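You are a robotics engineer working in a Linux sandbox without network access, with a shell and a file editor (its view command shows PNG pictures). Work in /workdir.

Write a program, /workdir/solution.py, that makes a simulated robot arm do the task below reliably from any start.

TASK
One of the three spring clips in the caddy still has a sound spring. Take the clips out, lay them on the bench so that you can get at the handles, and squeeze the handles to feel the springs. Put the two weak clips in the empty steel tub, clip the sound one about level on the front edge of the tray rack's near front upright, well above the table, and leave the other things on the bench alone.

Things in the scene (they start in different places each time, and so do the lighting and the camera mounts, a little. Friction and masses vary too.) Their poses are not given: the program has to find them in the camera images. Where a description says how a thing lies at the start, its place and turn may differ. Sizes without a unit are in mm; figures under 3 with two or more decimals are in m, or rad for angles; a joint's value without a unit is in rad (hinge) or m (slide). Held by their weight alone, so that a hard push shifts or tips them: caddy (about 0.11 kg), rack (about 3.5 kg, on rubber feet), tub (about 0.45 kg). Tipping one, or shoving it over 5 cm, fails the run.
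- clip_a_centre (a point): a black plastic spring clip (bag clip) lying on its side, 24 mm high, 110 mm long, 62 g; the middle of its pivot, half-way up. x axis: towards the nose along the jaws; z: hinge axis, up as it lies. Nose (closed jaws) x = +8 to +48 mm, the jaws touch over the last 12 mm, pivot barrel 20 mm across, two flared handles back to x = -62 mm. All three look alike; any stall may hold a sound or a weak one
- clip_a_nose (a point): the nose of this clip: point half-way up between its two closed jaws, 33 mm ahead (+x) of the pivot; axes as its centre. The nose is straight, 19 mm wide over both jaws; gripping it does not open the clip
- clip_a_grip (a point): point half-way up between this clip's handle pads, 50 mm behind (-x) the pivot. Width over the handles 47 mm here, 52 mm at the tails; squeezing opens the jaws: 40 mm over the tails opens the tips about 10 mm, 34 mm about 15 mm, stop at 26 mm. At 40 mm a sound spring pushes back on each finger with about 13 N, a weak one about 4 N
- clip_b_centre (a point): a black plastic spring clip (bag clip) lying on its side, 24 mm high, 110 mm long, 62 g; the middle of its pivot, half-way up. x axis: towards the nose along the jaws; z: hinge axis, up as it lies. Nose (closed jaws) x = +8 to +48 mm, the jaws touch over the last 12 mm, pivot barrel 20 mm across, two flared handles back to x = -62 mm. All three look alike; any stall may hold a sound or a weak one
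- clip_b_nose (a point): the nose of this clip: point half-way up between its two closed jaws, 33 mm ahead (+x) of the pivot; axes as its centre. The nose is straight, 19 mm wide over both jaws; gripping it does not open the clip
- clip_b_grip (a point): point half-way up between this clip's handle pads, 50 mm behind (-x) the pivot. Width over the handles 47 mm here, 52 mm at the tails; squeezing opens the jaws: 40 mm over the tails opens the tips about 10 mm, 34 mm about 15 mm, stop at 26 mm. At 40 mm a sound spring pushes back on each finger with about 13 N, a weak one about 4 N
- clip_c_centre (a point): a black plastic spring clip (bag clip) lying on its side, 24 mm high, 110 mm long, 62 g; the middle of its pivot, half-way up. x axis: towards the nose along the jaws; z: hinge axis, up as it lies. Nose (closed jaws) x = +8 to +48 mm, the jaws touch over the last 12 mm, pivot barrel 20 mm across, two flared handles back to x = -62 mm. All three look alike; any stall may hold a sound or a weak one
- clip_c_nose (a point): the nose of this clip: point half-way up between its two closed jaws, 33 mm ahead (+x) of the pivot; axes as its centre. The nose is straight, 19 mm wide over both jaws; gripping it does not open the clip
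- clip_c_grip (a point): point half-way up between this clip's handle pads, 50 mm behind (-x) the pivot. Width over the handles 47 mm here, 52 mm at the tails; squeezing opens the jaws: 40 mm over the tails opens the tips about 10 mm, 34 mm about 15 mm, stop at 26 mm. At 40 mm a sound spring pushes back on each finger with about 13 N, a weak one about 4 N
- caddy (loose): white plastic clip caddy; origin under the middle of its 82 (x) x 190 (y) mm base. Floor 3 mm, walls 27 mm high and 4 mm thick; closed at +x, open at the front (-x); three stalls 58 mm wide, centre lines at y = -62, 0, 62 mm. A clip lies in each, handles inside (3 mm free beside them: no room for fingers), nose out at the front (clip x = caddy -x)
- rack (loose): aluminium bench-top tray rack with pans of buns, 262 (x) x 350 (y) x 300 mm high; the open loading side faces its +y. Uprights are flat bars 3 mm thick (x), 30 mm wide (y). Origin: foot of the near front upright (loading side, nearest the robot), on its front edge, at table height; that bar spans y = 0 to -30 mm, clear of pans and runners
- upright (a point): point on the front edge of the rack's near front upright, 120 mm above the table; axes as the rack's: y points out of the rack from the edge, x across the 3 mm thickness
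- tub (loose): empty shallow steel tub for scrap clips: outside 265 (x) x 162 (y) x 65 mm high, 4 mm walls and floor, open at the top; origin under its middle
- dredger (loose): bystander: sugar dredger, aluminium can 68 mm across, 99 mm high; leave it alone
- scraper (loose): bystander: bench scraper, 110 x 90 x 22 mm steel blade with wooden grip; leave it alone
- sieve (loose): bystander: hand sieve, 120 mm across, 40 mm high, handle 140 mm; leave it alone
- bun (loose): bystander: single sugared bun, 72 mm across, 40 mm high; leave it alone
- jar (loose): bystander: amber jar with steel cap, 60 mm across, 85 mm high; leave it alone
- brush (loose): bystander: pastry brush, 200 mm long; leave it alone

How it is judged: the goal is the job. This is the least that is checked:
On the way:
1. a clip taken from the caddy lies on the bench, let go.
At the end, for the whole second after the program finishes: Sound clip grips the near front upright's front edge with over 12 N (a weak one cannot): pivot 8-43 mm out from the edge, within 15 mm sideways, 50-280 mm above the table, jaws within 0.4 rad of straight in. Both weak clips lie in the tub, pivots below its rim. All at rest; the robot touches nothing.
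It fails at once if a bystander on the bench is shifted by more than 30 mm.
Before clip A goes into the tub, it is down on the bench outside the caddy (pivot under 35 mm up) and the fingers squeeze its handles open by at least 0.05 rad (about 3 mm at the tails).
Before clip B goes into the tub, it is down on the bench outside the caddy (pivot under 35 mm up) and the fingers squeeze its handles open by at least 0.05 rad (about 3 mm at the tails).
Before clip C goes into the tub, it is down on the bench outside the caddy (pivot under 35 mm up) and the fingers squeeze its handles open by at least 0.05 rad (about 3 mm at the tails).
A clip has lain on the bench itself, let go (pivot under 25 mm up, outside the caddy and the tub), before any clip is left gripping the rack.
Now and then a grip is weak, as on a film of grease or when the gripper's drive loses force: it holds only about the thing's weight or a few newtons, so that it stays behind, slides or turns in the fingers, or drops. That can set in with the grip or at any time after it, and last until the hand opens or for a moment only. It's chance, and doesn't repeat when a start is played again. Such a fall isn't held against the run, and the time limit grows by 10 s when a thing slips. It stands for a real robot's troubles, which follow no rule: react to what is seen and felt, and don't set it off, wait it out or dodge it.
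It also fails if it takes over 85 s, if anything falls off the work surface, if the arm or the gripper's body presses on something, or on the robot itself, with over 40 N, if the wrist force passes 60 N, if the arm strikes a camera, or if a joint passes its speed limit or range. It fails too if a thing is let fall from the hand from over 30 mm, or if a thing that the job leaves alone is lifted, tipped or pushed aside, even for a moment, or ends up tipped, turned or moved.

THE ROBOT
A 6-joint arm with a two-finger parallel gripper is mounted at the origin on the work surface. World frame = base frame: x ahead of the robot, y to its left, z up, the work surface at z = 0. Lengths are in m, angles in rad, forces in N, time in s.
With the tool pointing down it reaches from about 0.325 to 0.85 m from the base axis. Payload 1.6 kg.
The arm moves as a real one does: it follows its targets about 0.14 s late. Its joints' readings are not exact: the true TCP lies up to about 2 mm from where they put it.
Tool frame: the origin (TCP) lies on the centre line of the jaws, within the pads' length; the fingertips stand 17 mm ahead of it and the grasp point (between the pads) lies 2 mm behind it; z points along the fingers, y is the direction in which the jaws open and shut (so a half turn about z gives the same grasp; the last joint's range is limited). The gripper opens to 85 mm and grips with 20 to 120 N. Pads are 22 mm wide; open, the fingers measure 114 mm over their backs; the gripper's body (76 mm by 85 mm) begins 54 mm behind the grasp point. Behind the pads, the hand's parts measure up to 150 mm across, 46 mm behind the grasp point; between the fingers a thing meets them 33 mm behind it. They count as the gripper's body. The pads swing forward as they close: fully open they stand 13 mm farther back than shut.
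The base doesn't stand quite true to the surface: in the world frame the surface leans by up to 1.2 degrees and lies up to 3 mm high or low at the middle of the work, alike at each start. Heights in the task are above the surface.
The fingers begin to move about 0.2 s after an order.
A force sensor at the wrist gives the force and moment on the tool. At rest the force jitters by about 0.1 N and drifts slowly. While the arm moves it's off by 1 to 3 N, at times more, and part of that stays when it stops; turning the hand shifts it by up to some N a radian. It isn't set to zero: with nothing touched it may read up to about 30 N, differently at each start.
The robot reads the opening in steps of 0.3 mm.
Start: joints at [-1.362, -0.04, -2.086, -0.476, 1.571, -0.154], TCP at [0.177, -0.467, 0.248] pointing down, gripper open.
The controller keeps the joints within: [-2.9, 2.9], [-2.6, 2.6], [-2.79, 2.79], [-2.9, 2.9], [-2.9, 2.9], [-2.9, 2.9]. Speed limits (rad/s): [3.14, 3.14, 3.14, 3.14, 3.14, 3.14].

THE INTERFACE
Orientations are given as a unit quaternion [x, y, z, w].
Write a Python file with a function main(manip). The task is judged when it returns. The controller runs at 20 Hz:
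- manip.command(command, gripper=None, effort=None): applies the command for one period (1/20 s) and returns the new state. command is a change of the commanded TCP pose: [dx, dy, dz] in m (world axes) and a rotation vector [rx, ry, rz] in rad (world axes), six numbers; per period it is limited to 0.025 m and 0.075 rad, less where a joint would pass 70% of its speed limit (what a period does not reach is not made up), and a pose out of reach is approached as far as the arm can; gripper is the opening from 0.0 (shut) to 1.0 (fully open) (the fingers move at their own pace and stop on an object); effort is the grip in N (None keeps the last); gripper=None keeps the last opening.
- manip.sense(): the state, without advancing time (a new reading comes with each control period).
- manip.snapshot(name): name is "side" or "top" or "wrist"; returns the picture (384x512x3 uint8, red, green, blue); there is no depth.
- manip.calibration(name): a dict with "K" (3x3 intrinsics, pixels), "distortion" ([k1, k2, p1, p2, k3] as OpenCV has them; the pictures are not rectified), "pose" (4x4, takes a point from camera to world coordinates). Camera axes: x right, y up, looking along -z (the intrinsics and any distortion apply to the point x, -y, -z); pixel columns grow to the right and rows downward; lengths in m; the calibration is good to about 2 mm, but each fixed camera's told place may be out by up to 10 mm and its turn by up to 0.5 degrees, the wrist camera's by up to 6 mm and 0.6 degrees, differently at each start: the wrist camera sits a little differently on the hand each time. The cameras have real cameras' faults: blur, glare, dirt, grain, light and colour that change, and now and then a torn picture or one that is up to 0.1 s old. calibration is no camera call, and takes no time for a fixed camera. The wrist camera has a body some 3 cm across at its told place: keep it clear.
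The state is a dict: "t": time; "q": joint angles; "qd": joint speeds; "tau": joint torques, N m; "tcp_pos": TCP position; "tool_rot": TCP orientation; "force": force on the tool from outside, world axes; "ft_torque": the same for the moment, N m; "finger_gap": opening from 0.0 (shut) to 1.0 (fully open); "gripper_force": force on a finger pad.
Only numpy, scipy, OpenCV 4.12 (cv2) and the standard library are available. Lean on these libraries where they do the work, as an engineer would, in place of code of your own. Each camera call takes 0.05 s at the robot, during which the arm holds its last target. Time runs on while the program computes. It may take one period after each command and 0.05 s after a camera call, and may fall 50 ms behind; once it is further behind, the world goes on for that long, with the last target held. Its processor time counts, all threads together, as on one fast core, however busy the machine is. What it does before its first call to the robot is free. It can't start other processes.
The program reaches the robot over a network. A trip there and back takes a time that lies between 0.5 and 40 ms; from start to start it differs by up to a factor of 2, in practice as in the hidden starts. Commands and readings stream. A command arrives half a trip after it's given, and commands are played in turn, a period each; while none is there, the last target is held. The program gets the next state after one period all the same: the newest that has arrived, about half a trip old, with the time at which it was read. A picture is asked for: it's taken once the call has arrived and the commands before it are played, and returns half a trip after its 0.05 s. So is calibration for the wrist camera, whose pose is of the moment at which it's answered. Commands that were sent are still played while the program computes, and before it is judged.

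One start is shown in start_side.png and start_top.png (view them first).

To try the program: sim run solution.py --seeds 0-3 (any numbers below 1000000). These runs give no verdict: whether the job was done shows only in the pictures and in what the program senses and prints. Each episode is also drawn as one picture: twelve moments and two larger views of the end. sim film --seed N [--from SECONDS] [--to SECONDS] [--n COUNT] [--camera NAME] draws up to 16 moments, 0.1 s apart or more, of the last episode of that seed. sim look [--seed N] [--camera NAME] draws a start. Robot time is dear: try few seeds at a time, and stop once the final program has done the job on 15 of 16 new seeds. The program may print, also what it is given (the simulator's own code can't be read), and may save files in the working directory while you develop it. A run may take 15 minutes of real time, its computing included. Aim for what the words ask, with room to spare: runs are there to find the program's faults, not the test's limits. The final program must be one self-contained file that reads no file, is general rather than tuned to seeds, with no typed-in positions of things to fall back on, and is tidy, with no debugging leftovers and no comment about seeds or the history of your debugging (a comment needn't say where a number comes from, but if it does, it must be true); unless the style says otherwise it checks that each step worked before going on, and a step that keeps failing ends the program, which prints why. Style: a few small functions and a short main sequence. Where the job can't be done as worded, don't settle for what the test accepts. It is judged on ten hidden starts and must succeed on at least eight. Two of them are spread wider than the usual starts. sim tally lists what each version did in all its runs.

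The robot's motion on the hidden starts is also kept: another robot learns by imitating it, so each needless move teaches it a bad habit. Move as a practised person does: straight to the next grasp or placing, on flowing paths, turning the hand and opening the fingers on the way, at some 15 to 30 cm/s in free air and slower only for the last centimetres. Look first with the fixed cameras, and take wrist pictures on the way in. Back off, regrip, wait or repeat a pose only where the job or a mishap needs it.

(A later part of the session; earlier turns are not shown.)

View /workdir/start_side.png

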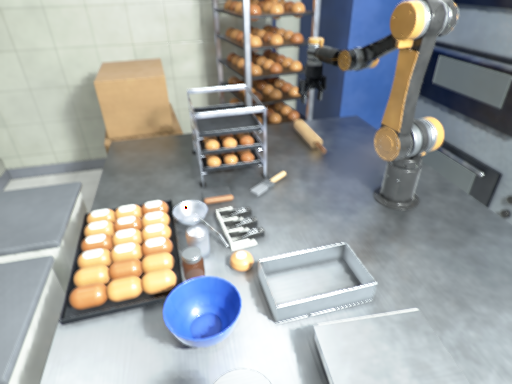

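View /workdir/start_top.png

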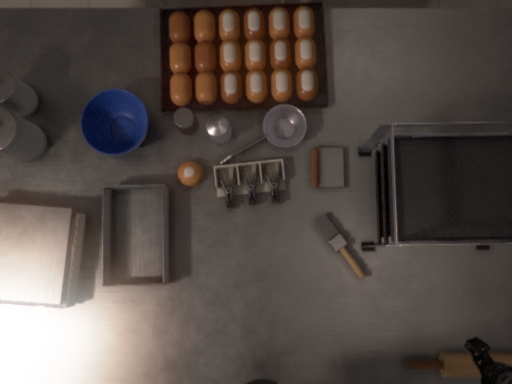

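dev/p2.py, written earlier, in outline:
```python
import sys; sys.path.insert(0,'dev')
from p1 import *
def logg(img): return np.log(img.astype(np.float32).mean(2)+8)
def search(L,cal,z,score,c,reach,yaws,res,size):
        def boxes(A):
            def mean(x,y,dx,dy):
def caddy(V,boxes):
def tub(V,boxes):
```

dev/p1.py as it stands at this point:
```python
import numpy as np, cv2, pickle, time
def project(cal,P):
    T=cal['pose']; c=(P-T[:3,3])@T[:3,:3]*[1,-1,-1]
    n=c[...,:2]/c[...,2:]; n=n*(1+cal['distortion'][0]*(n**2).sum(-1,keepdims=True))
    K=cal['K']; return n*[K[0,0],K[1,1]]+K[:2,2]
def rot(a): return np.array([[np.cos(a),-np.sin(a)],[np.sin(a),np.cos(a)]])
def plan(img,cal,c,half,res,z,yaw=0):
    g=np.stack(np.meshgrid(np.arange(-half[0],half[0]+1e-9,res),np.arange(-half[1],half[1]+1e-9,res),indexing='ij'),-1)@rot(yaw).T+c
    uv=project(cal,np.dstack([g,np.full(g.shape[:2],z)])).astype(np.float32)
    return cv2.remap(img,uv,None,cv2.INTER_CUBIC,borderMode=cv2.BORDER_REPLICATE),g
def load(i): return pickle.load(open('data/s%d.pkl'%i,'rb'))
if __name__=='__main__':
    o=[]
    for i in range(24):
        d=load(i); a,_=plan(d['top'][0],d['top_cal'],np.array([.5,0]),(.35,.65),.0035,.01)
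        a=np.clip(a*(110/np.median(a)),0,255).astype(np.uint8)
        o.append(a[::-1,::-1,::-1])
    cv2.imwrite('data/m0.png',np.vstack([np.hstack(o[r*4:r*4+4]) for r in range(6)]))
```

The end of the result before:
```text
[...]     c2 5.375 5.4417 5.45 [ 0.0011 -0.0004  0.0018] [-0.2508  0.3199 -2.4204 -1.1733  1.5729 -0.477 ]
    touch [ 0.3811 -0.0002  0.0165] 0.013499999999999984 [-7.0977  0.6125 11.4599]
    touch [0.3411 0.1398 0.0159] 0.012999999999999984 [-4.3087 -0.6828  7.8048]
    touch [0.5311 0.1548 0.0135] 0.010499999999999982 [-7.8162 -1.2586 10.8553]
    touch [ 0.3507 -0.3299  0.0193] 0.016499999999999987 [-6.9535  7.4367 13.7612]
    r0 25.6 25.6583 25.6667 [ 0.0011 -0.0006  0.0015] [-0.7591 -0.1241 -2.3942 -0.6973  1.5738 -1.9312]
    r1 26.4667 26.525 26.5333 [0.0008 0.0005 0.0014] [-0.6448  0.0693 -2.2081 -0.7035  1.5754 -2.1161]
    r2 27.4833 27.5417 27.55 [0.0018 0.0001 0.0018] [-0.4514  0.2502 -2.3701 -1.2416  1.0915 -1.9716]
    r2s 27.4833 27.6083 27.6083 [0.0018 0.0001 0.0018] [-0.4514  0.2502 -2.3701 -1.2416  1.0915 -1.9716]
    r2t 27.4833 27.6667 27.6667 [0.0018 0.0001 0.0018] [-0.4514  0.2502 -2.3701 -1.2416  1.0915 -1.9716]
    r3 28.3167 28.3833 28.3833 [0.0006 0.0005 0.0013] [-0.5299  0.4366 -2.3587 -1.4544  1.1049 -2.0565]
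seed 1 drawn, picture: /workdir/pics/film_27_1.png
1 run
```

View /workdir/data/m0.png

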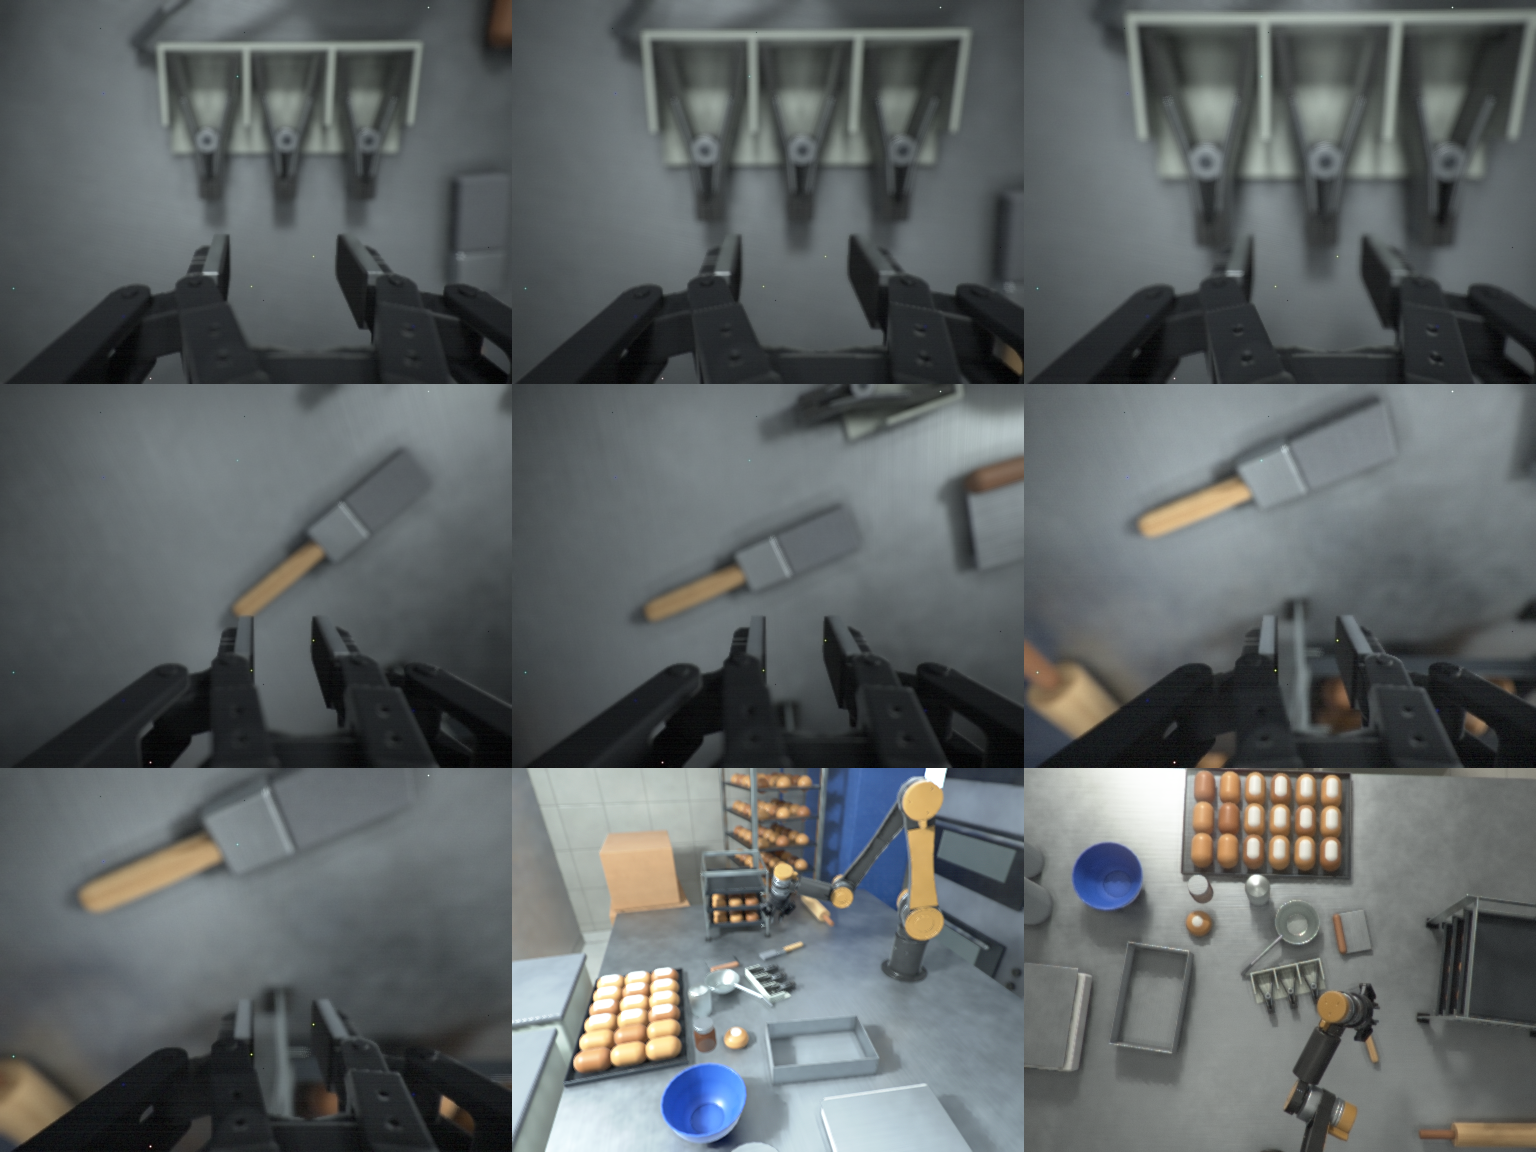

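```bash
cd /workdir; cat > dev/p3.py <<'E'
import sys; sys.path.insert(0,'dev')
from p2 import *
from scipy.spatial.transform import Rotation as R
d=pickle.load(open('data/ex1.pkl','rb'))
def grid(a,res,step=.01):
    a=np.ascontiguousarray(a); n=int(round(step/res)); c=np.array(a.shape[:2])//2
    for i in range(c[0]%n,a.shape[0],n):
        for j in range(c[1]%n,a.shape[1],n): cv2.circle(a,(j,i),1,(0,0,255) if (i==c[0] or j==c[1]) else (0,255,255),-1)
    return a
o=[]
for k in ('c0','c2'):
    im,cal,s=d[k]; a,_=plan(im,cal,np.array([.517,-.024]),(.09,.11),.0003333,.025,.225)
    o.append(grid(np.clip(a[::-1,::-1,::-1]*1.6,0,255).astype(np.uint8),.0003333))
top=np.hstack(o)
# fingers, model overlay
o=[]
for i in (0,4):
    g=load(i); cal=g['wrist_cal']; s=g['s']; Rt=R.from_quat(s['tool_rot']); im=cv2.resize(g['wrist'][0],None,fx=2,fy=2)[:,:,::-1].copy()
    P=np.array([[x,y,z] for x in(-.011,.011) for y in(-.0425,.0425,-.05,.05) for z in (.004,-.0335)])
    for p in project(cal,Rt.apply(P)+s['tcp_pos']): cv2.circle(im,(int(p[0]*2+.5),int(p[1]*2+.5)),2,(0,0,255),-1)
    o.append(im[420:,300:300+top.shape[1]//2])
print(Rt.inv().apply(cal['pose'][:3,3]-s['tcp_pos']),Rt.inv().as_matrix()@cal['pose'][:3,:3])
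cv2.imwrite('data/m0.png',np.vstack([top,np.hstack(o)]))
acc=[[],[],[]]
for i in range(24):
    if i in(0,7,9,10,17,22): continue
    g=load(i); L=logg(g['top'][0]); cal=g['top_cal']
    for j,(f,z,c,re,ya,size,off) in enumerate(((caddy,.025,(.55,0),.27,1,.12,0),(tub,.065,(.42,.28),.25,.7,.16,0),(rack,.005,(.5,-.33),.22,.5,.36,.13))):
        s,p=search(L,cal,z,f,c,re,np.arange(-ya,ya,.05),.003,size)
        s,p=search(L,cal,z,f,p[:2],.012,p[2]+np.arange(-.05,.051,.0125),.0015,size)
        a,_=plan(L,cal,p[:2]+rot(p[2])@[off,0],(.18,.12),.0005,z,p[2]); acc[j].append(a-np.median(a))
cv2.imwrite('data/m1.png',np.hstack([grid(cv2.cvtColor(np.clip(np.mean(a,0)[::-1,::-1]*130+150,0,255).astype(np.uint8),cv2.COLOR_GRAY2BGR),.0005) for a in acc]))
E
python3 dev/p3.py
```

View /workdir/data/m0.png

View /workdir/data/m1.png

```text
[ 0.06589713 -0.01501314 -0.12471107] [[-6.41741349e-05  9.65650694e-01  2.59843671e-01]
 [ 9.99999628e-01 -1.61553381e-04  8.47348888e-04]
 [ 8.60221665e-04  2.59843629e-01 -9.65650324e-01]]
```

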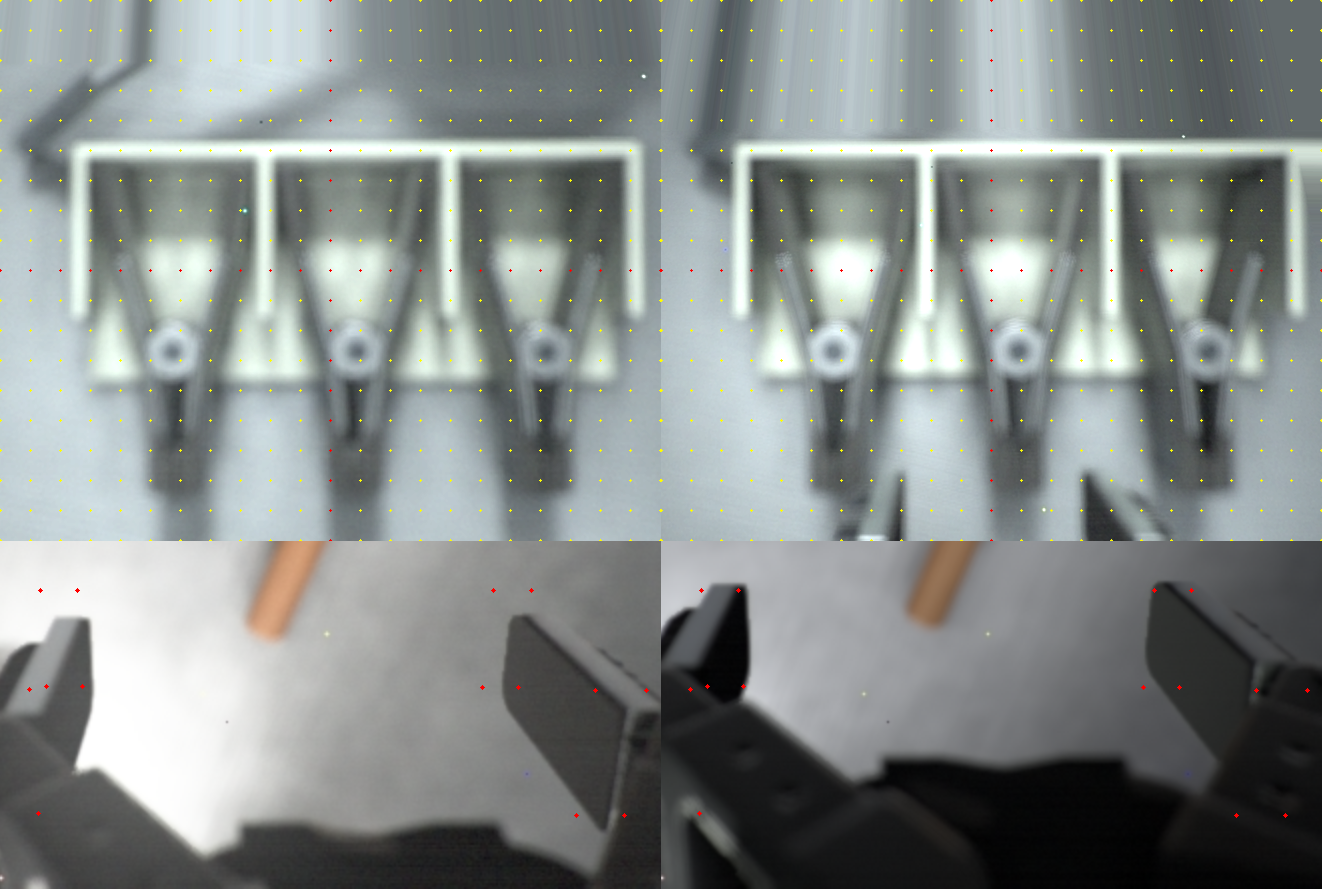

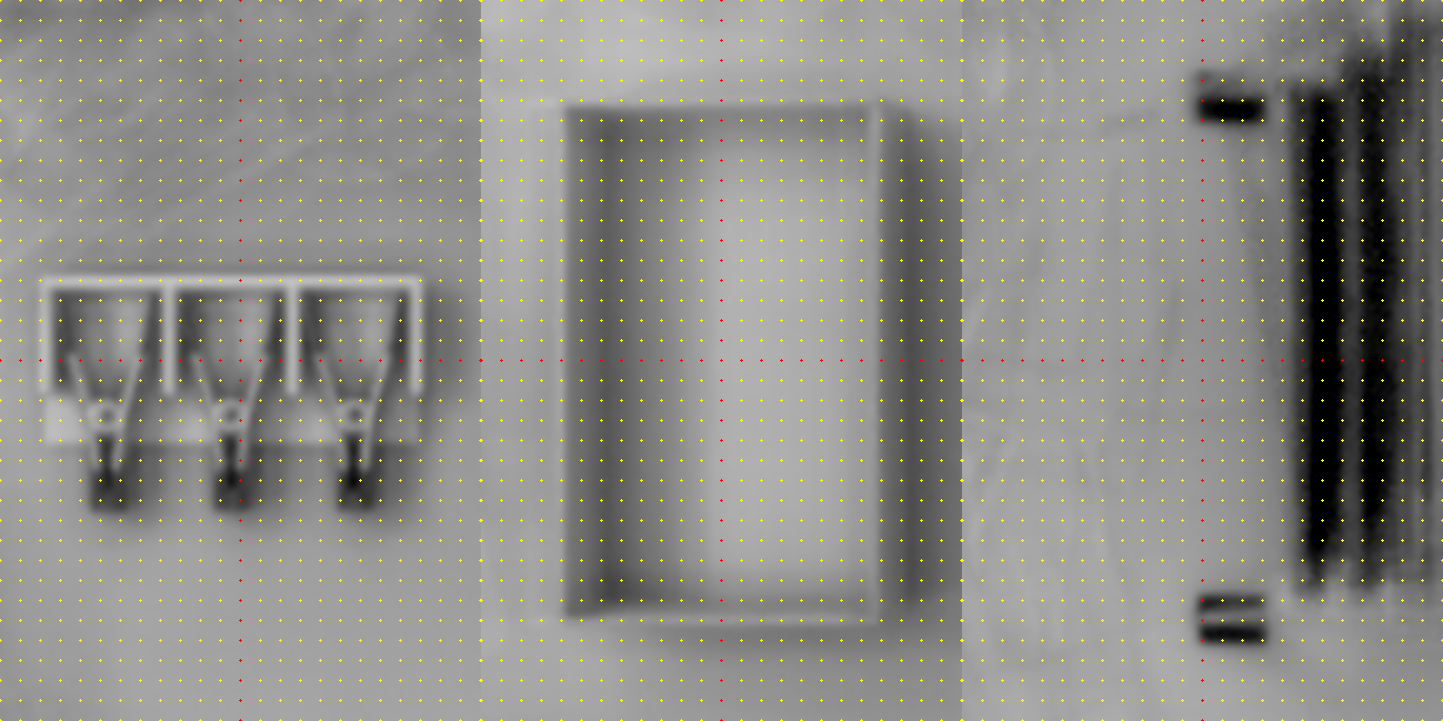

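```bash
cd /workdir; cat > solution.py <<'E'
"""Feel three spring clips, bin the two weak ones and clip the sound one on the tray rack.

All places are in the bench frame: the world frame, leaned so that the bench is z = 0.
A thing's pose is (x, y, heading); a clip's is that of its pivot, heading from nose to handles.
The hand's pose is (x, y, z, heading, tilt), heading towards the wrist camera's side.
"""
import cv2
import numpy as np
from scipy import ndimage, optimize
from scipy.spatial.transform import Rotation

cv2.setNumThreads(1)

# The bench in the world frame, measured by touching it with the fingertips.
BENCH_LEAN = Rotation.from_rotvec([-0.0075, 0.012, 0.0])
BENCH_ORIGIN = np.array([0.0, 0.0, 0.0044])

PERIOD = 0.05
STROKE = 0.085                  # the gripper's full opening
MIN_REACH = 0.335
FAST, SLOW = 0.34, 0.12         # peak speeds in free air and close to things
STALLS = (-0.062, 0.0, 0.062)
NOSE, HANDLES = -0.033, 0.050   # where a clip is gripped, from its pivot
GRIP_Z = 0.021                  # TCP above whatever a gripped clip lies on
CADDY_FLOOR, TUB_FLOOR = 0.003, 0.004
HANG_Z = 0.19


class Mishap(Exception):
    """A step did not work; the clip has to be found and gripped again."""


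def ahead(pose, x, y=0.0, turn=0.0):
    """The pose that lies at (x, y, turn) in the frame of `pose`."""
    c, s = np.cos(pose[2]), np.sin(pose[2])
    return np.array([pose[0] + c * x - s * y, pose[1] + s * x + c * y, pose[2] + turn])


def hand(pose, z, tilt=0.0):
    return np.array([pose[0], pose[1], z, pose[2], tilt])


# ---------------------------------------------------------------- seeing

class View:
    """The median of a few pictures, as log brightness, with the camera's place."""

    def __init__(self, manip, camera, count=3):
        grey = [cv2.cvtColor(manip.snapshot(camera), cv2.COLOR_RGB2GRAY) for _ in range(count)]
        self.light = np.log(np.sort(grey, axis=0)[count // 2].astype(np.float32) + 8)
        told = manip.calibration(camera)
        self.K, self.k1 = np.asarray(told["K"]), told["distortion"][0]
        pose = np.asarray(told["pose"])
        self.axes = BENCH_LEAN.inv().as_matrix() @ pose[:3, :3] * [1, -1, -1]
        self.place = BENCH_LEAN.inv().apply(pose[:3, 3] - BENCH_ORIGIN)

    def sample(self, points):
        """Brightness at which a 2-D array of points in space is seen."""
        rays = ((points - self.place) @ self.axes).astype(np.float32)
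        x, y = rays[..., 0] / rays[..., 2], rays[..., 1] / rays[..., 2]
        bend = 1 + self.k1 * (x * x + y * y)
        u, v = (np.float32(self.K[i, i] * bend * w + self.K[i, 2]) for i, w in enumerate((x, y)))
        return cv2.remap(self.light, u, v, cv2.INTER_LINEAR, borderMode=cv2.BORDER_REPLICATE)

    def plan(self, centre, z, cells, cell):
        """The plane at height z as seen from straight above: rows along x, columns along y."""
        steps = np.arange(-cells, cells + 1) * cell
        x, y = np.meshgrid(centre[0] + steps, centre[1] + steps, indexing="ij")
        return self.sample(np.dstack([x, y, np.full_like(x, z)]))


def scan(view, model, z, guess, reach, turns, cell):
    """Score `model` on a grid of poses round `guess`; return the best score and pose."""
    score, radius = model
    n, rim = int(reach / cell), int(radius / cell) + 2
    plan = view.plan(guess, z, n + rim, cell)
    best = (-np.inf, None)
    for heading in guess[2] + turns:
        turn = cv2.getRotationMatrix2D((n + rim, n + rim), -np.degrees(heading), 1)
        sums = cv2.integral(cv2.warpAffine(plan, turn, plan.shape, borderMode=cv2.BORDER_REPLICATE))

        def box(x, y, long, wide):
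            """Mean brightness of a box in the thing's frame, for every place of the thing."""
            rows, cols = (max(1, round(size / cell)) for size in (long, wide))
            i, j = rim + round(x / cell - (rows - 1) / 2), rim + round(y / cell - (cols - 1) / 2)
            a, b, c, d = (sums[p:p + 2 * n + 1, q:q + 2 * n + 1]
                          for p in (i, i + rows) for q in (j, j + cols))
            return (a - b - c + d) / (rows * cols)

        scores = score(box)
        peak = np.unravel_index(scores.argmax(), scores.shape)
        if scores[peak] > best[0]:
            best = scores[peak], ahead((*guess[:2], heading), *(np.array(peak) - n) * cell)
    return best


def find(view, model, z, guess, reach, turn, cell):
    """Coarse, then fine search for a thing within `reach` and `turn` of a guess."""
    step = 1.5 * cell / model[1]
    count = int(turn / step)
    _, pose = scan(view, model, z, guess, reach, np.arange(-count, count + 1) * step, cell)
    fine = np.linspace(-step, step, 7) if count else np.zeros(1)
    return scan(view, model, z, pose, 2 * cell, fine, cell / 3)


def all_of(cues):
    """A score that is high only if every cue is there."""
    return (np.min(cues, axis=0) + np.mean(cues, axis=0)) / 2


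def caddy_score(box):
    """White walls, brighter than what lies on either side, and three dark noses."""
    walls = [box(0.011, y, 0.046, 0.004)
             - np.maximum(box(0.011, y - 0.006, 0.046, 0.004), box(0.011, y + 0.006, 0.046, 0.004))
             for y in (-0.093, -0.031, 0.031, 0.093)]
    walls += [box(0.039, y, 0.004, 0.09)
              - np.maximum(box(0.033, y, 0.004, 0.09), box(0.045, y, 0.004, 0.09))
              for y in (-0.045, 0.045)]
    noses = [box(-0.06, y + 0.028, 0.024, 0.012) - box(-0.06, y, 0.024, 0.016) for y in STALLS]
    return np.mean(walls, axis=0) + 0.3 * np.minimum(all_of(noses), 0.5)


def tub_score(box):
    """A rim that is brighter than the wall just inside it, all the way round."""
    rim = [box(x, s * 0.080, 0.08, 0.004) - box(x, s * 0.074, 0.08, 0.004)
           for s in (-1, 1) for x in (-0.085, 0.0, 0.085)]
    rim += [box(s * 0.1315, y, 0.004, 0.07) - box(s * 0.1255, y, 0.004, 0.07)
            for s in (-1, 1) for y in (-0.038, 0.038)]
    return np.mean(np.clip(rim, -0.05, 0.15), axis=0)


def foot_score(box):
    """The black rubber foot, on both sides of the upright and darker than the bench round it."""
    sides = [np.minimum(box(s * 0.017, -0.008, 0.006, 0.016), box(s * 0.007, 0.007, 0.008, 0.006))
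             - box(s * 0.007, -0.008, 0.008, 0.018) for s in (-1, 1)]
    return all_of(sides)


def rack_score(box):
    """Both front feet, clear bench between them and dark pans behind."""
    far = np.minimum(box(0.253, 0.010, 0.012, 0.008), box(0.238, -0.012, 0.008, 0.02)) \
        - box(0.253, -0.014, 0.010, 0.026)
    pans = [box(x, -0.005, 0.05, 0.03) - box(x, -0.12, 0.05, 0.10) for x in (0.07, 0.13, 0.19)]
    return all_of([foot_score(box), far, np.minimum(np.min(pans, axis=0), 0.4)])


def coil_score(box):
    """The bright spring coil round a clip's dark pivot pin."""
    around = np.linspace(0, 2 * np.pi, 8, endpoint=False)
    ring = [box(0.0058 * np.cos(a), 0.0058 * np.sin(a), 0.003, 0.003) for a in around]
    return all_of(ring) - box(0, 0, 0.003, 0.003)


def clip_score(box):
    """A dark nose and two dark flared handles, with bench between and beside them."""
    nose = [box(-0.03, s * 0.024, 0.03, 0.008) - box(-0.03, s * 0.004, 0.03, 0.008) for s in (-1, 1)]
    tip = box(-0.058, 0, 0.008, 0.016) - box(-0.042, 0, 0.010, 0.016)
    handles = [np.mean([(box(x, s * (y + 0.013), 0.01, 0.005) + box(x, 0, 0.01, 0.005)) / 2
                        - box(x, s * y, 0.01, 0.005)
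                        for x, y in ((0.036, 0.018), (0.046, 0.020), (0.056, 0.0225))], axis=0)
               for s in (-1, 1)]
    return all_of(nose + [tip] + handles)


# A model is a score and the radius within which its boxes lie.
CADDY, TUB, RACK = (caddy_score, 0.11), (tub_score, 0.14), (rack_score, 0.27)
FOOT, COIL, CLIP = (foot_score, 0.025), (coil_score, 0.01), (clip_score, 0.07)


def wrist_camera_shift(view, tcp, tool):
    """How far the wrist camera sits from its told place (tool frame), from the open pads' outline."""
    run = np.linspace(0, 1, 12)[:, None]
    edges = [((-0.008, s * 0.0425, 0.004), (0.009, s * 0.0425, 0.004), (0, -s, 0)) for s in (-1, 1)]
    edges += [((0.011, s * 0.043, 0.004), (0.011, s * 0.047, 0.004), (1, 0, 0)) for s in (-1, 1)]
    edges += [((-0.011, 0.0425, 0.0), (-0.011, 0.0425, -0.025), (-1, 0, 0))]
    line = np.vstack([np.array(a) + run * np.subtract(b, a) for a, b, _ in edges])
    outward = 0.001 * np.repeat([edge[2] for edge in edges], len(run), axis=0)
    outside, inside = tcp + tool.apply(line + outward), tcp + tool.apply(line - outward)

    def contrast(shifts):
        moved = tool.apply(shifts)[:, None]
        return (view.sample(outside - moved) - view.sample(inside - moved)).mean(axis=1)

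    grid = np.mgrid[-8:9, -8:9, -8:9].reshape(3, -1).T * 0.001
    coarse = grid[contrast(grid).argmax()]
    fine = coarse + grid / 5
    return fine[contrast(fine).argmax()]
E
cat > dev/t1.py <<'E'
import sys,pickle,time; sys.path.insert(0,'.')
from solution import *
class M:
    def __init__(s,d): s.d=d
    def snapshot(s,n): return s.d[n][0]
    def calibration(s,n): return s.d[n+'_cal']
def load(i): return pickle.load(open('data/s%d.pkl'%i,'rb'))
def px(v,P):
    r=(np.asarray(P)-v.place)@v.axes; n=r[...,:2]/r[...,2:]; n=n*(1+v.k1*(n**2).sum(-1,keepdims=True)); return n*[v.K[0,0],v.K[1,1]]+v.K[:2,2]
if __name__=='__main__':
  o=[];S=[]
  for i in range(24):
    d=load(i); t=time.process_time(); v=View(M(d),'top'); im=d['top'][0]; im=np.clip(im*(110/np.median(im)),0,255).astype(np.uint8);R=[]
    for f,z,c,re,ya,pts in ((CADDY,.027,(.55,0,0),.25,1,[(.041,.095),(.041,-.095),(-.041,-.095),(-.041,.095)]),(TUB,.065,(.42,.28,0),.22,.6,[(.1325,.081),(.1325,-.081),(-.1325,-.081),(-.1325,.081)]),(RACK,.005,(.5,-.33,0),.22,.45,[(0,0),(.259,0)])):
        s,p=find(v,f,z,c,re,ya,.003); R+=[s,*p]
        cv2.polylines(im,[(px(v,[[*ahead(p,*q)[:2],z] for q in pts])*16).astype(np.int32)],True,(255,0,0),1,cv2.LINE_AA,4)
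    t1=time.process_time()
    w=View(M(d),'wrist'); sh=wrist_camera_shift(w,BENCH_LEAN.inv().apply(d['s']['tcp_pos']-BENCH_ORIGIN),BENCH_LEAN.inv()*Rotation.from_quat(d['s']['tool_rot'])); S.append(sh)
    print(i,np.round(R,3).tolist(),round(t1-t,2),round(time.process_time()-t1,2),np.round(sh*1000,1)); o.append(im[80:340,70:470,::-1])
  print(np.mean(S,0)*1000,np.std(S,0)*1000)
  cv2.imwrite('data/m0.png',np.vstack([np.hstack(o[r*4:r*4+4]) for r in range(6)]))
E
python3 dev/t1.py
```

View /workdir/data/m0.png

```text
0 [0.485, 0.509, 0.035, -0.095, 0.128, 0.474, 0.262, 0.129, 0.473, 0.424, -0.276, 0.0] 0.31 0.02 [ 4.4 -2.8  3.2]
1 [0.545, 0.518, -0.024, 0.218, 0.107, 0.466, 0.31, -0.139, 0.513, 0.426, -0.372, -0.106] 0.28 0.03 [3.6 3.  2. ]
2 [0.677, 0.537, 0.015, 0.273, 0.137, 0.367, 0.26, -0.171, 0.536, 0.463, -0.395, -0.05] 0.26 0.03 [ 5.2 -2.   1. ]
3 [0.536, 0.494, -0.053, 0.041, 0.115, 0.434, 0.436, 0.15, 0.523, 0.448, -0.195, -0.067] 0.26 0.03 [ 0.8 -1.2  4. ]
4 [0.64, 0.518, 0.144, 0.573, 0.103, 0.425, 0.433, 0.011, 0.495, 0.617, -0.276, -0.094] 0.26 0.03 [-0.4 -1.  -2.6]
5 [0.622, 0.496, -0.071, -0.327, 0.095, 0.472, 0.196, 0.086, 0.543, 0.544, -0.401, -0.061] 0.25 0.03 [-3.2 -2.6 -0.6]
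6 [0.627, 0.607, -0.017, -0.055, 0.101, 0.361, 0.283, 0.096, 0.502, 0.516, -0.325, 0.033] 0.27 0.03 [ 1.4 -2.8  5.8]
7 [0.624, 0.534, 0.04, -0.095, 0.108, 0.41, 0.438, -0.118, 0.49, 0.51, -0.362, 0.072] 0.26 0.03 [1.2 0.8 2.8]
8 [0.653, 0.53, -0.046, -0.286, 0.122, 0.4, 0.221, -0.204, 0.549, 0.46, -0.25, 0.089] 0.26 0.03 [1.4 0.4 5.4]
9 [0.434, 0.588, 0.146, -0.136, 0.135, 0.415, 0.459, 0.011, 0.514, 0.428, -0.367, -0.011] 0.27 0.03 [ 1.2 -3.4  3. ]
10 [0.621, 0.55, -0.059, -0.109, 0.122, 0.348, 0.347, -0.075, 0.525, 0.398, -0.366, 0.083] 0.26 0.03 [ 4.8  3.  -1.4]
11 [0.476, 0.489, -0.045, -0.518, 0.109, 0.371, 0.438, 0.021, 0.397, 0.451, -0.349, -0.05] 0.27 0.02 [ 5.8 -2.6  0. ]
12 [0.543, 0.572, 0.122, 0.286, 0.119, 0.441, 0.361, -0.182, 0.576, 0.571, -0.425, 0.022] 0.26 0.03 [-0.6 -0.6  5.2]
13 [0.544, 0.594, 0.085, -0.095, 0.106, 0.403, 0.312, 0.204, 0.512, 0.52, -0.359, 0.067] 0.26 0.03 [ 1.2 -4.   4.6]
14 [0.602, 0.63, -0.028, -0.355, 0.107, 0.395, 0.205, -0.182, 0.507, 0.478, -0.25, 0.078] 0.24 0.02 [ 3.8 -2.4  2.4]
15 [0.476, 0.609, -0.008, -0.518, 0.102, 0.409, 0.347, 0.129, 0.586, 0.445, -0.337, 0.1] 0.24 0.03 [0.4 4.4 5. ]
16 [0.625, 0.522, -0.036, -0.505, 0.112, 0.53, 0.198, -0.096, 0.616, 0.387, -0.393, 0.0] 0.25 0.03 [4.4 0.  4.6]
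17 [0.666, 0.492, -0.116, -0.191, 0.13, 0.474, 0.316, 0.171, 0.424, 0.56, -0.392, 0.467] 0.27 0.03 [-2.6 -0.2  6. ]
18 [0.558, 0.563, -0.015, -0.055, 0.118, 0.452, 0.19, -0.064, 0.587, 0.449, -0.38, 0.117] 0.27 0.03 [ 5.  -2.   5.2]
19 [0.587, 0.575, 0.004, -0.123, 0.09, 0.396, 0.396, -0.011, 0.503, 0.369, -0.338, -0.094] 0.27 0.03 [2.4 1.8 1.8]
20 [0.53, 0.533, 0.047, -0.082, 0.125, 0.357, 0.274, -0.075, 0.522, 0.51, -0.43, 0.067] 0.27 0.03 [ 1.  -1.   3.6]
21 [0.459, 0.516, 0.158, 0.205, 0.097, 0.396, 0.236, 0.268, 0.492, 0.451, -0.367, 0.1] 0.27 0.03 [-0.8 -1.   3.2]
22 [0.526, 0.509, -0.025, -0.15, 0.1, 0.378, 0.321, -0.118, 0.549, 0.506, -0.332, 0.028] 0.28 0.03 [ 3.2 -1.8 -0.4]
23 [0.625, 0.528, 0.024, -0.259, 0.09, 0.38, 0.429, -0.139, 0.429, 0.553, -0.412, -0.144] 0.27 0.03 [ 2.6 -1.4  6.6]
[ 1.925      -0.80833333  2.93333333] [2.38803441 2.10434405 2.47296493]
```

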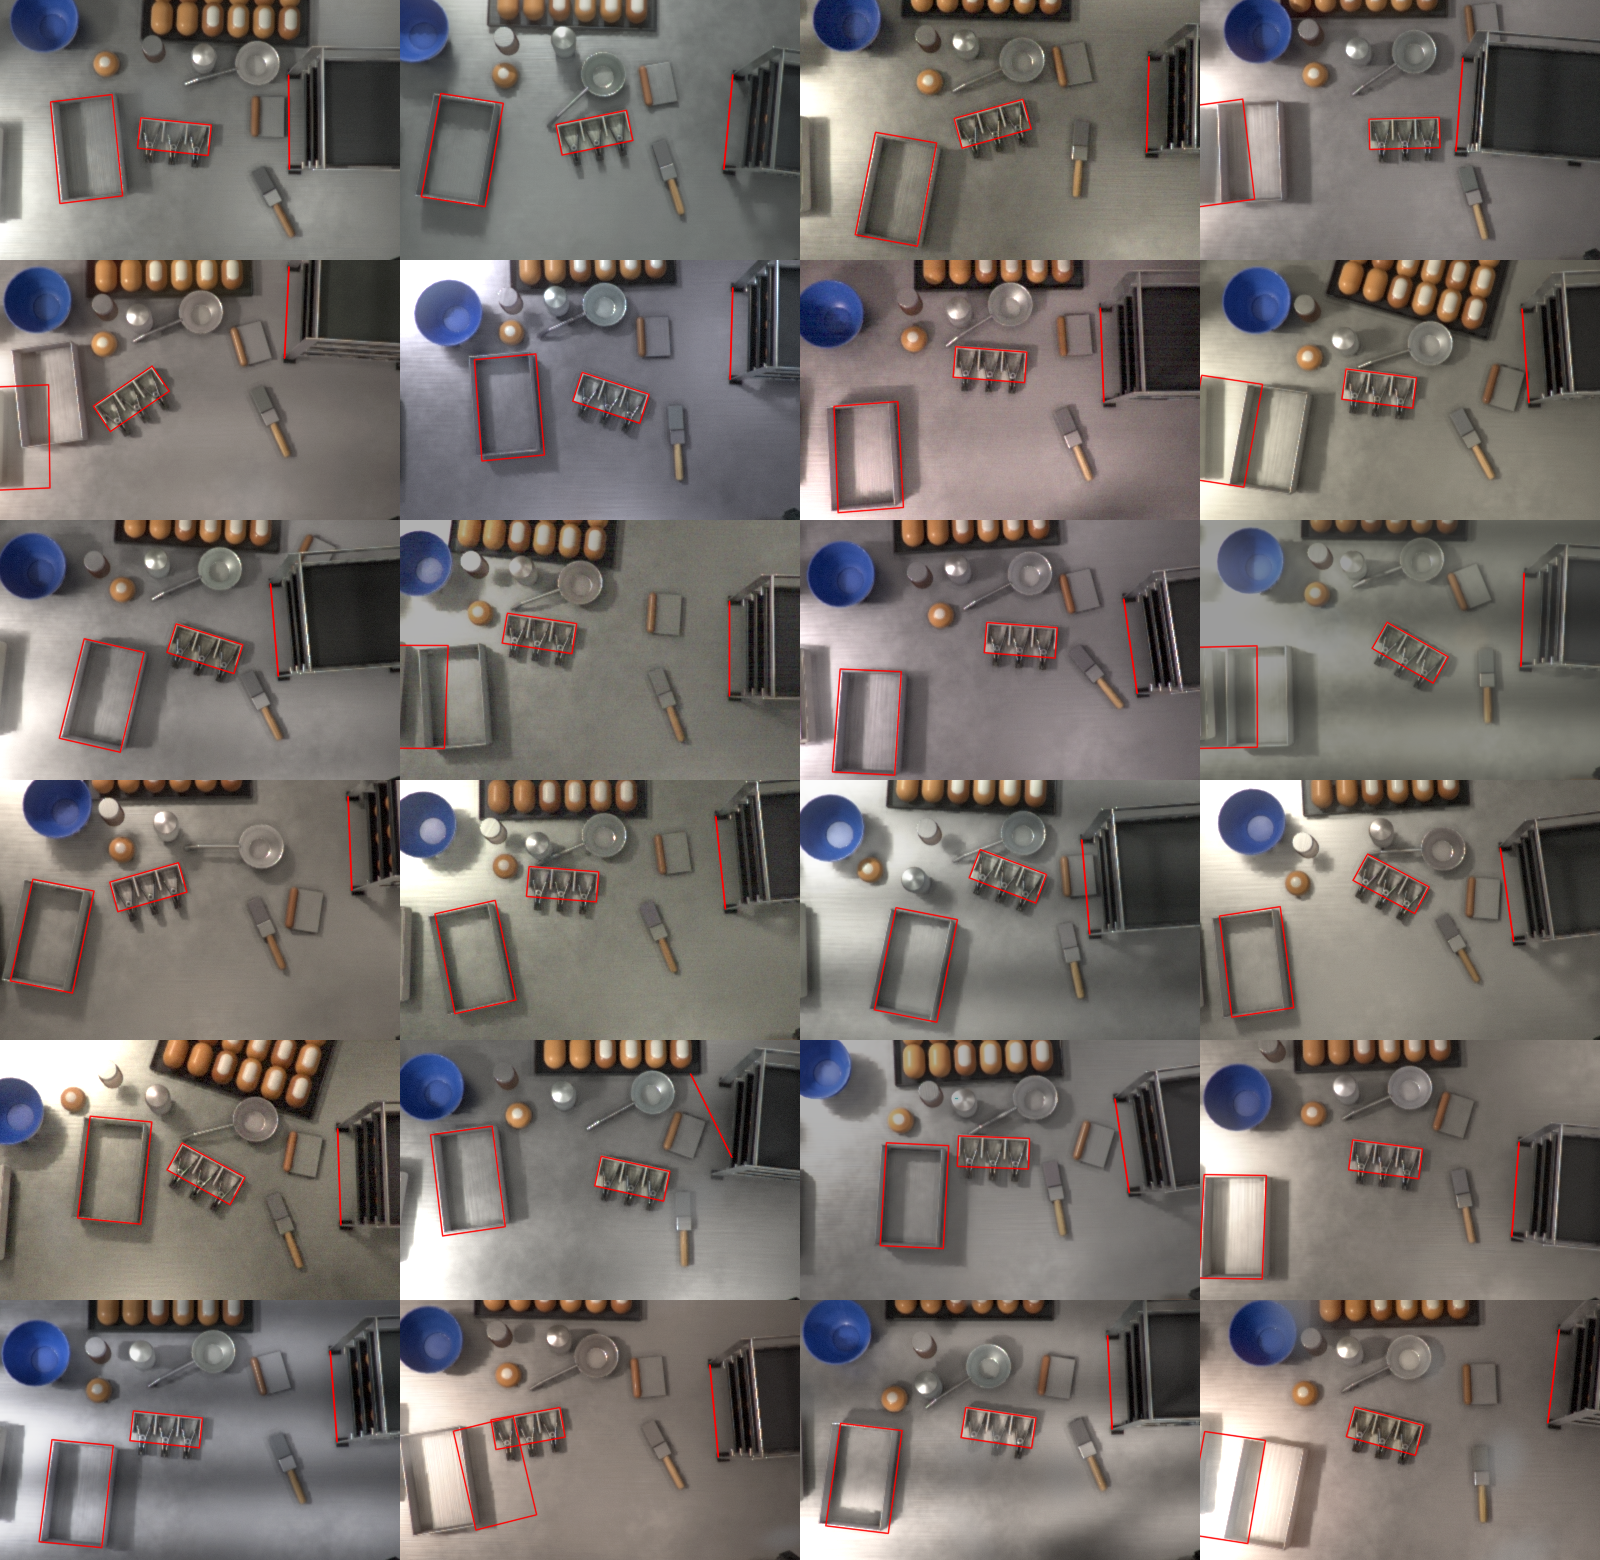

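```bash
cd /workdir; cat > dev/t2.py <<'E'
import sys; sys.path.insert(0,'dev')
from t1 import *
import p2
V=[View(M(load(i)),'top') for i in range(24)]
GT=[]
for i in range(24):
    d=load(i); GT.append(p2.search(p2.logg(d['top'][0]),d['top_cal'],.065,p2.tub,(.42,.28),.25,np.arange(-.3,.3,.025),.003,.16)[1])
GT[10]=np.array([.348,.347,-.075])
def segs(box,f):
    o=[f(lambda d,w=0.003:box(x,s*(0.079+d),0.08,w)) for s in(-1,1) for x in(-.085,0,.085)]
    o+=[f(lambda d,w=0.003:box(s*(0.1305+d),y,w,0.07)) for s in(-1,1) for y in(-.038,.038)]
    return np.array(o)
def mk(f,c):
    def g(box):
        r=np.clip(segs(box,f),-1,c); return all_of([r[0:3].mean(0),r[3:6].mean(0),r[6:8].mean(0),r[8:].mean(0)])
    return g
F={'ridge':lambda b:2*b(0)-b(-.006)-b(.006),
 'absridge':lambda b:abs(2*b(0)-b(-.006)-b(.006)),
 'maxdrop':lambda b:b(0)-np.minimum(b(-.006),b(.006)),
 'tv':lambda b:abs(b(0)-b(-.006))+abs(b(0)-b(.006)),
 'r3':lambda b:2*b(0)-b(-.003)-b(.003),
}
for k,f in F.items():
  for c in (.1,.2,.4):
    r=[];e=[]
    for v,g in zip(V,GT):
        m=mk(f,c); s,p=find(v,(m,.14),.065,g,.015,.06,.003)
        def masked(box):
            a=m(box); n=a.shape[0]//2; a[n-7:n+8,n-7:n+8]=-1; return a
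        s0,_=scan(v,(m,.14),.065,g,.015,np.arange(-2,3)*.032,.003)
        s2,_=scan(v,(masked,.14),.065,p,.2,np.arange(-8,9)*.032,.003); r.append(s2/s0); e.append(p-g)
    print(k,c,np.round(np.sort(r)[::-1][:5],2),np.round(np.median(r),2),np.round(np.abs(e).max(0),3))
o=[cv2.resize(load(i)['top'][0][30:230,370:500,::-1],None,fx=3.5,fy=3.5,interpolation=cv2.INTER_CUBIC) for i in (12,17,23)]
cv2.imwrite('data/m0.png',np.clip(np.hstack(o)*1.6,0,255).astype(np.uint8))
E
python3 dev/t2.py
```

View /workdir/data/m0.png

```text
ridge 0.1 [1.32 1.25 1.23 1.11 1.07] 0.75 [0.014 0.017 0.054]
ridge 0.2 [1.13 1.12 1.06 0.8  0.8 ] 0.58 [0.005 0.012 0.043]
ridge 0.4 [1.12 0.93 0.76 0.73 0.72] 0.54 [0.004 0.012 0.054]
absridge 0.1 [1.   1.   0.97 0.93 0.9 ] 0.82 [0.006 0.02  0.064]
absridge 0.2 [1.28 0.92 0.86 0.79 0.79] 0.69 [0.008 0.016 0.064]
absridge 0.4 [1.26 0.86 0.84 0.83 0.74] 0.57 [0.006 0.015 0.064]
maxdrop 0.1 [1.08 1.01 1.   1.   1.  ] 0.97 [0.009 0.011 0.064]
maxdrop 0.2 [1.18 1.08 0.9  0.83 0.82] 0.75 [0.007 0.017 0.043]
maxdrop 0.4 [1.31 1.15 0.73 0.68 0.68] 0.61 [0.005 0.018 0.043]
tv 0.1 [1. 1. 1. 1. 1.] 1.0 [0.024 0.021 0.064]
tv 0.2 [1. 1. 1. 1. 1.] 0.97 [0.008 0.02  0.064]
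tv 0.4 [0.95 0.93 0.92 0.86 0.85] 0.75 [0.006 0.018 0.054]
r3 0.1 [0.97 0.96 0.94 0.82 0.81] 0.64 [0.011 0.012 0.054]
r3 0.2 [0.9  0.87 0.81 0.81 0.77] 0.58 [0.01  0.01  0.054]
r3 0.4 [1.01 0.9  0.87 0.84 0.73] 0.57 [0.009 0.011 0.054]
```

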